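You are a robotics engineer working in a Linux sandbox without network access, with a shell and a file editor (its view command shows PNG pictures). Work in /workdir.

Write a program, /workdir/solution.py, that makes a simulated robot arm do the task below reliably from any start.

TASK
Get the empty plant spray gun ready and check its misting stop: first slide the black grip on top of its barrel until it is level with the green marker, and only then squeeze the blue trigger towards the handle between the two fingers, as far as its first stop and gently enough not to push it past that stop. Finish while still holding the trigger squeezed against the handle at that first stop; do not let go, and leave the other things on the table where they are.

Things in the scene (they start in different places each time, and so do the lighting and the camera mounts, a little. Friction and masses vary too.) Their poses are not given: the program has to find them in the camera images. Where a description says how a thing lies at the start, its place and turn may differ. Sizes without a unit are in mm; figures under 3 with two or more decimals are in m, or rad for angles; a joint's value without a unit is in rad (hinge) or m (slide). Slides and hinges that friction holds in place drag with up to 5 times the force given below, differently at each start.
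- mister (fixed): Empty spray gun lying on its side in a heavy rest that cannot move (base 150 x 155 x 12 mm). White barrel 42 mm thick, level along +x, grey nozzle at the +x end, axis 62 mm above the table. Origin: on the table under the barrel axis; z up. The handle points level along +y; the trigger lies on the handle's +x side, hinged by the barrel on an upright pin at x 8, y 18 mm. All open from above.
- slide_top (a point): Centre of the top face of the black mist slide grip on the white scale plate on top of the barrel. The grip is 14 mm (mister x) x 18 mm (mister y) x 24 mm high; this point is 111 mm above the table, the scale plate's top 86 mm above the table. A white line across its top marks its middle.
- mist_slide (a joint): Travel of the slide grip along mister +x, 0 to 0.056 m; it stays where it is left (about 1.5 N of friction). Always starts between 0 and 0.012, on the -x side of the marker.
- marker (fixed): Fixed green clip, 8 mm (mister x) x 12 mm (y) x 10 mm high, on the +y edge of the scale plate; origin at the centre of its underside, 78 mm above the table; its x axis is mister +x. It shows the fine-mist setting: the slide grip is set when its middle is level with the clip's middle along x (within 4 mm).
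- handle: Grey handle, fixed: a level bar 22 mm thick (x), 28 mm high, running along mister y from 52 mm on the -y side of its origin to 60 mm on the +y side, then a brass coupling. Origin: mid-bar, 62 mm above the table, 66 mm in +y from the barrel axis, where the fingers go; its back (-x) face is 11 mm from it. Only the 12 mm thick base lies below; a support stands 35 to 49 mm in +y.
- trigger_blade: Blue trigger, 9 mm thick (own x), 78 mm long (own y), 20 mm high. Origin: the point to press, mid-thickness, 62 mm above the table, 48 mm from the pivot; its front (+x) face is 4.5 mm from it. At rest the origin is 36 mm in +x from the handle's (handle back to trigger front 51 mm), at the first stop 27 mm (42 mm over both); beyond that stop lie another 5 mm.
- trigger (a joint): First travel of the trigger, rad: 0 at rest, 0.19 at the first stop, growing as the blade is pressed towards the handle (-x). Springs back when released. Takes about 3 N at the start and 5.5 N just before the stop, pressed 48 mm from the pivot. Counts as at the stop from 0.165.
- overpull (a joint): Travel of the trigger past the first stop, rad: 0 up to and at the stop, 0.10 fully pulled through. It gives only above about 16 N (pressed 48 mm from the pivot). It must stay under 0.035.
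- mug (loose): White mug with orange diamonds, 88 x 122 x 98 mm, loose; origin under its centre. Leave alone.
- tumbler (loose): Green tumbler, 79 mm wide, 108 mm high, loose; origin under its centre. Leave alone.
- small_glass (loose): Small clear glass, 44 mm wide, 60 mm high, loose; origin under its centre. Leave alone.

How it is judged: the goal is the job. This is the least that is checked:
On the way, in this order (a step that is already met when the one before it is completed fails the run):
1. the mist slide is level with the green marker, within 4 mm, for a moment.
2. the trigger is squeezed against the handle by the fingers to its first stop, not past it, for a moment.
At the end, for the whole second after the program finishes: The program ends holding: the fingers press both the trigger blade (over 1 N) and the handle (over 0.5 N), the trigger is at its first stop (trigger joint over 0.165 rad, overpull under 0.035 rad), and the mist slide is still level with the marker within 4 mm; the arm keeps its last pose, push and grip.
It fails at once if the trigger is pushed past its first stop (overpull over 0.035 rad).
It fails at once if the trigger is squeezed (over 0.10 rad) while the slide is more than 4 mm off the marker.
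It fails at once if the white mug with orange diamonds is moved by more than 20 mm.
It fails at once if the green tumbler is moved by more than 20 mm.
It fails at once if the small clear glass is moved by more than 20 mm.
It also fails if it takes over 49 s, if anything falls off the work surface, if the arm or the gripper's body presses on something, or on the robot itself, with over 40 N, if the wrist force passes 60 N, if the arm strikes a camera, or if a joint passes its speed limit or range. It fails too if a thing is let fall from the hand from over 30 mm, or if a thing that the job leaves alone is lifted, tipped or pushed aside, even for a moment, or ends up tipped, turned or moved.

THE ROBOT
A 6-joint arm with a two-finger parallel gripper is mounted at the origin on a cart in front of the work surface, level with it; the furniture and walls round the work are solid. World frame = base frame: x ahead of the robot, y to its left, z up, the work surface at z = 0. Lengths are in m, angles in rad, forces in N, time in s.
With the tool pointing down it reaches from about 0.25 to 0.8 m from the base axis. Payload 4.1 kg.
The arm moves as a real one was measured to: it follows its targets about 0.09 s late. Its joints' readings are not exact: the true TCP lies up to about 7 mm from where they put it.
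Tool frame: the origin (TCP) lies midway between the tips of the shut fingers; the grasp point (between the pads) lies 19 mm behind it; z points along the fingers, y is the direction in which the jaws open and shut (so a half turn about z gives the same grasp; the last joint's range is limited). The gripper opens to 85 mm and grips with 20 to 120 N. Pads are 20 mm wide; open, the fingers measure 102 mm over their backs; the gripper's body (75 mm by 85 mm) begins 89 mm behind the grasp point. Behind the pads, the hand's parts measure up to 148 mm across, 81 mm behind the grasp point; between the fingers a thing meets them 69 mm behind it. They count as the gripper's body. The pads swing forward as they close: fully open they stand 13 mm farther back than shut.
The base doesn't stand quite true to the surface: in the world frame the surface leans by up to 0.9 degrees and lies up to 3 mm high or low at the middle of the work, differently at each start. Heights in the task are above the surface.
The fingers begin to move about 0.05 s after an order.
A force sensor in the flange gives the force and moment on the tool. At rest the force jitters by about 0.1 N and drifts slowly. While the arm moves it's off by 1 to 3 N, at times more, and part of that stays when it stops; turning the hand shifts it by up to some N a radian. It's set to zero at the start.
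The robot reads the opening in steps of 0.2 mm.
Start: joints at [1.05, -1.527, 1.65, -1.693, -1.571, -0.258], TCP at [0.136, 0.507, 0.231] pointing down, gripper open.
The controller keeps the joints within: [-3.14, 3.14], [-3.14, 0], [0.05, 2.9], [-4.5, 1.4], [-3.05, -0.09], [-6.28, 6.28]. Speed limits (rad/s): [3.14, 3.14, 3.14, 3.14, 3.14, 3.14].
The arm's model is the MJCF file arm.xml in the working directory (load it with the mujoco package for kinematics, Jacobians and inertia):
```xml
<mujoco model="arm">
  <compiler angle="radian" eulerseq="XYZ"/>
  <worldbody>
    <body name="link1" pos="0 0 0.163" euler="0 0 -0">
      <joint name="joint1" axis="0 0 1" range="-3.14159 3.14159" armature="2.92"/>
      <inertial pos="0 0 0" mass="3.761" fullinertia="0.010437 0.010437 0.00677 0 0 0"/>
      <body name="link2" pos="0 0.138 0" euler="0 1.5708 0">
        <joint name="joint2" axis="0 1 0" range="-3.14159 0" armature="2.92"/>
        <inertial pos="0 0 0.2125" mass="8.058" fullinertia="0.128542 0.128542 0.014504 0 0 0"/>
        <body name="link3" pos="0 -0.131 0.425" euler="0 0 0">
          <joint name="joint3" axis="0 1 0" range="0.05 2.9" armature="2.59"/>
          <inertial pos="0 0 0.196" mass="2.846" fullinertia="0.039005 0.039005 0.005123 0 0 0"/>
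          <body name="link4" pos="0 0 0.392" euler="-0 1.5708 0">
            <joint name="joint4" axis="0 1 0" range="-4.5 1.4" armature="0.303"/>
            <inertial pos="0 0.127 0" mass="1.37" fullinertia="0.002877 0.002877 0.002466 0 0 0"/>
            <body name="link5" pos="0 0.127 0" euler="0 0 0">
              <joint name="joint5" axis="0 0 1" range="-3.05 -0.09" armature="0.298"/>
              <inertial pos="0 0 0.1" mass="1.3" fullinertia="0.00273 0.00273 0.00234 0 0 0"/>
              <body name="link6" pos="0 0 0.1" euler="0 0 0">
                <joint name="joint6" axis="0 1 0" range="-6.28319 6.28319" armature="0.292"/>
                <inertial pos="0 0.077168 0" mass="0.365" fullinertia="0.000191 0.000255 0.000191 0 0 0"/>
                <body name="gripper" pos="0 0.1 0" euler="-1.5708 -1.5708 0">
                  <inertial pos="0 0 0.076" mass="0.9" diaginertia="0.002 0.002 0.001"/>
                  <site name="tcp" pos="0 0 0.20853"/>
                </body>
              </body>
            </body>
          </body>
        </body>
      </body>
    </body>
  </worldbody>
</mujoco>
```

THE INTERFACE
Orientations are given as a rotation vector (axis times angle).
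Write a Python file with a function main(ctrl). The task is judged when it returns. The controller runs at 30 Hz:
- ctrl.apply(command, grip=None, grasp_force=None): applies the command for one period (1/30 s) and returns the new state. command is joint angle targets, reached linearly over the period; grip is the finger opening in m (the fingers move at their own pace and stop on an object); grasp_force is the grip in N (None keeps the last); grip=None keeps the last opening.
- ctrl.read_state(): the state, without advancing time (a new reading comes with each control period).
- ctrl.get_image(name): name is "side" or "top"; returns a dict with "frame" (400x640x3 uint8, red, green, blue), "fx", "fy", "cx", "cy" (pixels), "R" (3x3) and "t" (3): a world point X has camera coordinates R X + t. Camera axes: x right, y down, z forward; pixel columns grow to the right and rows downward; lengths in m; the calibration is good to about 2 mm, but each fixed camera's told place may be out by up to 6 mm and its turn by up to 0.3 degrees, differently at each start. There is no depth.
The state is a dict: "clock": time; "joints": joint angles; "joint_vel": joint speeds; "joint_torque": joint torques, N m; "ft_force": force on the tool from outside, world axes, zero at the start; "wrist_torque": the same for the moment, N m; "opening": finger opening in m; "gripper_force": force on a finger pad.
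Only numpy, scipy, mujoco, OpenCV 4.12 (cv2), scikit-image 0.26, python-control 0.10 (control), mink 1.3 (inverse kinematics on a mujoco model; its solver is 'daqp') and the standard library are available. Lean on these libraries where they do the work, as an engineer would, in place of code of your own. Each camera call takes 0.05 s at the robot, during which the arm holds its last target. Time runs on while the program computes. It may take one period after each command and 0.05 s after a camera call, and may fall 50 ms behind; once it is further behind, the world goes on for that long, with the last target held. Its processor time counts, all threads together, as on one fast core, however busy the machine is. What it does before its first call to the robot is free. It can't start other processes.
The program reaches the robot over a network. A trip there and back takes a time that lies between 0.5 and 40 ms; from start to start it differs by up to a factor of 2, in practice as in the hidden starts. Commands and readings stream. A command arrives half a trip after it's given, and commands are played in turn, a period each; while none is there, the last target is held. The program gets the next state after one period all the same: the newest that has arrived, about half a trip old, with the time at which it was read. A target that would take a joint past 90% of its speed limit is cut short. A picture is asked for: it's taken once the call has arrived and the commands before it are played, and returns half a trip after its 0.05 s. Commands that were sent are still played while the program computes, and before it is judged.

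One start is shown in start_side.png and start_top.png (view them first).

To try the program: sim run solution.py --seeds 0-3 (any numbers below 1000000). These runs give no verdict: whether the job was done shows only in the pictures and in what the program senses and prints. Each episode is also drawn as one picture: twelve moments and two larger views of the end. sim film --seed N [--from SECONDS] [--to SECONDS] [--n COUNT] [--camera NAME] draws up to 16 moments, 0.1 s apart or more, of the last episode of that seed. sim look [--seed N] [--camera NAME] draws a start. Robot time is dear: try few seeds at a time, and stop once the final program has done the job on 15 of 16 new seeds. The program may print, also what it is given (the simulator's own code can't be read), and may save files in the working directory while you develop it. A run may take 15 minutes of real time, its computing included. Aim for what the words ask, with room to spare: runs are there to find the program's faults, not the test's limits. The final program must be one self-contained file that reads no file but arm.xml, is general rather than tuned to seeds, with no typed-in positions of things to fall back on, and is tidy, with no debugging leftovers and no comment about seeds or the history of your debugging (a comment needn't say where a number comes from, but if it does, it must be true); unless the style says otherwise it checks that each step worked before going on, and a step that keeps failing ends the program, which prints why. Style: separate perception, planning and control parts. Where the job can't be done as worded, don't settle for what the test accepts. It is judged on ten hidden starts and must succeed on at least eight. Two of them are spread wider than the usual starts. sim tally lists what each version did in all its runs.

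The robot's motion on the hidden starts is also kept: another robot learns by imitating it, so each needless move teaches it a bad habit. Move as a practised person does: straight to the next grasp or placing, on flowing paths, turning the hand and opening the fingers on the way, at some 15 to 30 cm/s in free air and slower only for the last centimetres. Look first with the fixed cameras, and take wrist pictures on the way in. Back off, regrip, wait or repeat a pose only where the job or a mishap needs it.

View /workdir/start_side.png

View /workdir/start_top.png

```bash
cd /workdir; ls -la; sim --help; sim run --help; sim look --help; nproc
```

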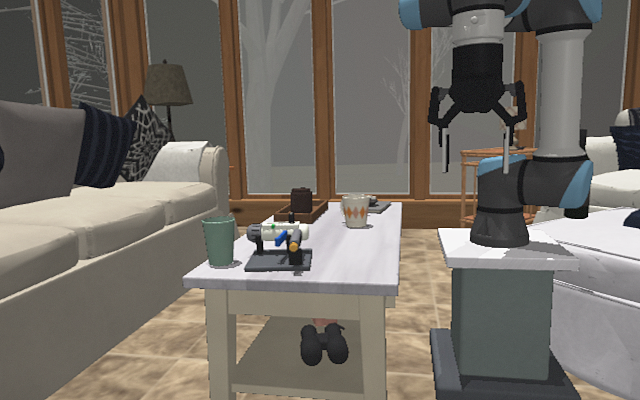

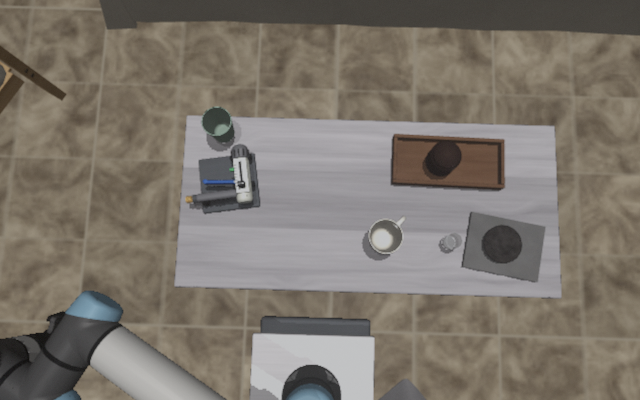

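```text
total 688
drwxr-xr-x  3 agent agent   4096 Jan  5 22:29 .
drwxr-xr-x 23 root  root    4096 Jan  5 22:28 ..
-rw-r--r--  1 agent agent   1909 Jan  1  1970 arm.xml
drwxr-xr-x  2 agent agent   4096 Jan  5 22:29 pics
-rw-r--r--  1 agent agent 385523 Jan  1  1970 start_side.png
-rw-r--r--  1 agent agent 297446 Jan  1  1970 start_top.png
usage: sim [-h] {run,look,film,tally} ...

positional arguments:
  {run,look,film,tally}

options:
  -h, --help            show this help message and exit
usage: sim run [-h] [--seeds SEEDS] [--film] program

positional arguments:
  program

options:
  -h, --help     show this help message and exit
  --seeds SEEDS
  --film
usage: sim look [-h] [--seed SEED] [--camera CAMERA]

options:
  -h, --help       show this help message and exit
  --seed SEED
  --camera CAMERA
4
```

```bash
cd /workdir; mkdir -p data; cat > grab.py <<'E'
import numpy as np, pickle, time, os
def main(ctrl):
    d={}
    s=ctrl.read_state()
    for n in ("top","side"):
        d[n]=ctrl.get_image(n)
    d['top2']=ctrl.get_image('top')
    d['s']=s
    k="%08x"%(int(abs(d['top']['t'][0])*1e9))
    pickle.dump(d,open(f"/workdir/data/g_{k}.pkl","wb"))
    print(k,s)
    for n in ("top","side"):
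        print({a:b for a,b in d[n].items() if a!='frame'}, -np.array(d[n]['R']).T@d[n]['t'])
E
sim run grab.py --seeds 0-1; sim look --seed 2; ls data pics; sim tally
```

```text
seed 0: ran (1.5 s)
  peaks (forces smoothed over 0.04 s; joint_speed as a share of its limit): {'wrist_N': 0.02, 'joint_speed': 0.0}
  printed:
    003680ae {'clock': 0.0, 'joints': array([ 1.049892, -1.527096,  1.649604, -1.6932  , -1.5708  , -0.258108]), 'joint_vel': array([ 0.00084191, -0.00038022, -0.00147188, -0.00133429, -0.00113177,
           -0.00029695]), 'joint_torque': array([ 4.28624295e-03, -2.54956752e+01, -2.28953512e+01, -2.50231609e+00,
           -1.36706462e-02,  3.62856918e-03]), 'ft_force': array([0., 0., 0.]), 'wrist_torque': array([-5.26619889e-05, -7.40971008e-04,  4.48221069e-04]), 'gripper_force': 0.0, 'opening': 0.08534499999999999}
    {'fx': 518.048896088914, 'fy': 518.048896088914, 'cx': 323.9438597557948, 'cy': 200.0835403434361, 'R': array([[ 0.00260283, -0.99997825, -0.0060599 ],
           [-0.98562856, -0.00154182, -0.16892001],
           [ 0.16890699,  0.00641248, -0.98561113]]), 't': array([0.00357189, 0.52746937, 1.32011324])} [ 0.29690322 -0.00408013  1.39024008]
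    {'fx': 463.06070203148164, 'fy': 463.06070203148164, 'cx': 317.96004328260193, 'cy': 202.78931305753147, 'R': array([[-0.97961051, -0.20031686, -0.0153756 ],
           [-0.02146999,  0.18047287, -0.98334561],
           [ 0.19975558, -0.96296558, -0.18109392]]), 't': array([0.48753794, 0.10586891, 1.24864573])} [0.23044634 1.28095845 0.33772407]
seed 1: ran (1.5 s)
  peaks (forces smoothed over 0.04 s; joint_speed as a share of its limit): {'wrist_N': 0.02, 'joint_speed': 0.0}
  printed:
    002d6cf0 {'clock': 0.0, 'joints': array([ 1.049904, -1.527096,  1.649604, -1.6932  , -1.5708  , -0.258096]), 'joint_vel': array([-0.00024219,  0.00035682, -0.00101549, -0.000594  ,  0.0024529 ,
            0.00082355]), 'joint_torque': array([-3.74172724e-01, -2.49365407e+01, -2.29520623e+01, -2.52465295e+00,
           -1.40465930e-02,  8.35547754e-03]), 'ft_force': array([0., 0., 0.]), 'wrist_torque': array([0.00858828, 0.00572519, 0.00323616]), 'gripper_force': 0.0, 'opening': 0.08534499999999999}
    {'fx': 518.048896088914, 'fy': 518.048896088914, 'cx': 323.9438597557948, 'cy': 200.0835403434361, 'R': array([[-0.01906329, -0.99980578,  0.00499998],
           [-0.99098622,  0.01823141, -0.13271748],
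           [ 0.13260055, -0.00748494, -0.9911413 ]]), 't': array([-0.00297701,  0.49457589,  1.33145544])} [ 0.31350942 -0.00202738  1.38531422]
    {'fx': 463.06070203148164, 'fy': 463.06070203148164, 'cx': 317.96004328260193, 'cy': 202.78931305753147, 'R': array([[-0.9829939 , -0.18358011,  0.00461871],
           [-0.04047497,  0.19205664, -0.98054884],
           [ 0.17912221, -0.96406047, -0.1962209 ]]), 't': array([0.48300703, 0.10524013, 1.26605418])} [0.25227413 1.28901121 0.34938852]
2 run
picture: /workdir/pics/look_1.png
data:
g_002d6cf0.pkl
g_003680ae.pkl

pics:
look_1.png
version 1, grab.py: 2 runs, on seeds 0-1; peak wrist force 0 N, highest fall 0 mm, largest shift of a thing to be left alone 0 mm
The program as it stands hasn't run.
```

```bash
cd /workdir; sed -i 's/^    print(k,s)/    print(k)/; /for n in ("top","side"):$/{x;s/^/x/;/xx/{x;N;d};x}' grab.py; cat grab.py; sim run grab.py --seeds 2-11 | grep -v peaks
```

View /workdir/pics/look_1.png

```text
import numpy as np, pickle, time, os
def main(ctrl):
    d={}
    s=ctrl.read_state()
    for n in ("top","side"):
        d[n]=ctrl.get_image(n)
    d['top2']=ctrl.get_image('top')
    d['s']=s
    k="%08x"%(int(abs(d['top']['t'][0])*1e9))
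    pickle.dump(d,open(f"/workdir/data/g_{k}.pkl","wb"))
    print(k)
seed 2: ran (1.48 s)
  printed:
    007ddf95
seed 3: ran (1.47 s)
  printed:
    000fb859
seed 4: ran (1.5 s)
  printed:
    00034fe3
seed 5: ran (1.49 s)
  printed:
    00087fd6
seed 6: ran (1.5 s)
  printed:
    01b54f92
seed 7: ran (1.49 s)
  printed:
    017094d4
seed 8: ran (1.49 s)
  printed:
    003eb64a
seed 9: ran (1.48 s)
  printed:
    003f4b34
seed 10: ran (1.49 s)
  printed:
    00d3ffb0
seed 11: ran (1.5 s)
  printed:
    009c23cc
10 run
```

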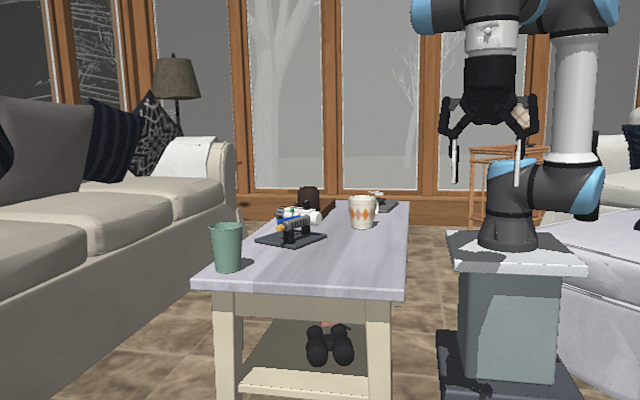

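```bash
cd /workdir; i=0; for k in 003680ae 002d6cf0 007ddf95 000fb859 00034fe3 00087fd6 01b54f92 017094d4 003eb64a 003f4b34 00d3ffb0 009c23cc; do mv data/g_$k.pkl data/s$i.pkl; i=$((i+1)); done
cat > view.py <<'E'
import pickle,cv2,numpy as np
T=[];S=[];F=[]
for i in range(12):
    d=pickle.load(open(f'data/s{i}.pkl','rb'))
    f=d['top']['frame'].astype(int)
    m=(f[...,2]-f[...,0]>50)&(f[...,2]-f[...,1]>35); m[285:]=0
    v,u=np.nonzero(m);u=np.median(u);v=np.median(v)
    c=d['top'];r=c['R'].T@[(u-c['cx'])/c['fx'],(v-c['cy'])/c['fy'],1];o=-c['R'].T@c['t'];P=o+r*(0.07-o[2])/r[2]
    print(i,P,np.abs(f-d['top2']['frame']).mean())
    F.append(d['top']['frame'][80:320,140:600])
    for n,L in(('top',T),('side',S)):
        c=d[n];x=c['R']@P+c['t'];u=int(c['fx']*x[0]/x[2]+c['cx']);v=int(c['fy']*x[1]/x[2]+c['cy'])
        L.append(cv2.resize(c['frame'][v-50:v+50,u-50:u+50],None,fx=4.5,fy=4.5,interpolation=cv2.INTER_CUBIC))
        if i in(0,2): cv2.imwrite(f'pics/z{n}{i}.png',cv2.resize(c['frame'][v-50:v+50,u-50:u+50,::-1],None,fx=10,fy=10,interpolation=cv2.INTER_NEAREST))
for n,L in(('T',T),('S',S),('F',F)):
    cv2.imwrite(f'pics/{n}.png',np.vstack([np.hstack(L[k:k+4]) for k in(0,4,8)])[...,::-1])
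E
python view.py
```

View /workdir/pics/T.png

View /workdir/pics/S.png

View /workdir/pics/F.png

View /workdir/pics/ztop0.png

View /workdir/pics/zside0.png

```text
0 [0.60274542 0.10908961 0.07      ] 0.83885546875
1 [0.50267464 0.13119878 0.07      ] 0.8562643229166667
2 [0.60008398 0.04521384 0.07      ] 0.8511028645833333
3 [0.43924187 0.1791664  0.07      ] 0.8478984375
4 [0.48966298 0.1146187  0.07      ] 0.854734375
5 [0.48860055 0.20903003 0.07      ] 0.8826145833333333
6 [0.59757589 0.10992329 0.07      ] 0.91577734375
7 [0.54267847 0.26572967 0.07      ] 0.9357708333333333
8 [0.46544674 0.15425055 0.07      ] 0.85255078125
9 [0.59253145 0.11277713 0.07      ] 0.8610924479166666
10 [0.53007032 0.10794215 0.07      ] 0.8036015625
11 [0.50755645 0.07456516 0.07      ] 0.8745052083333333
```

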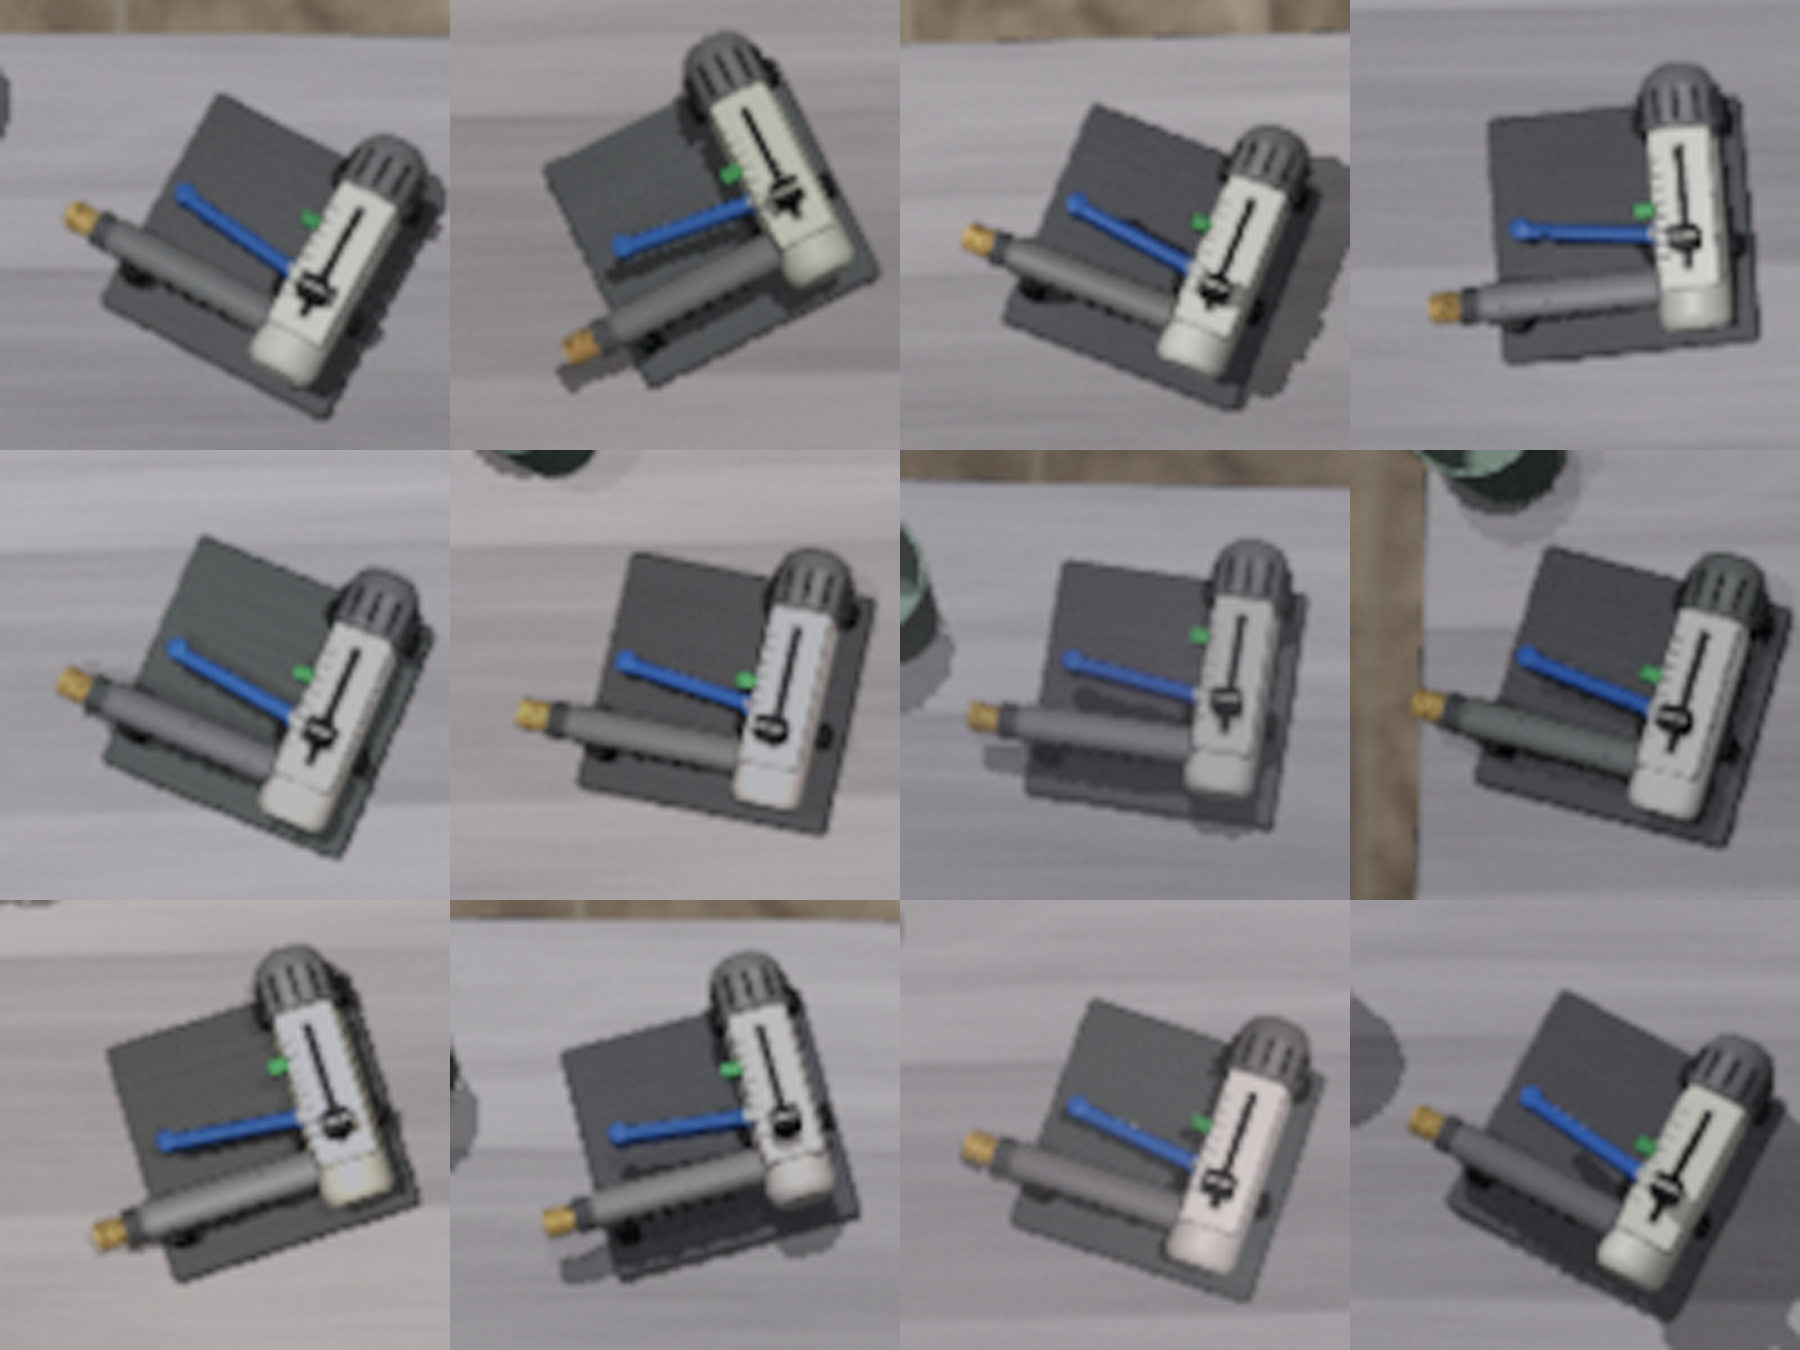

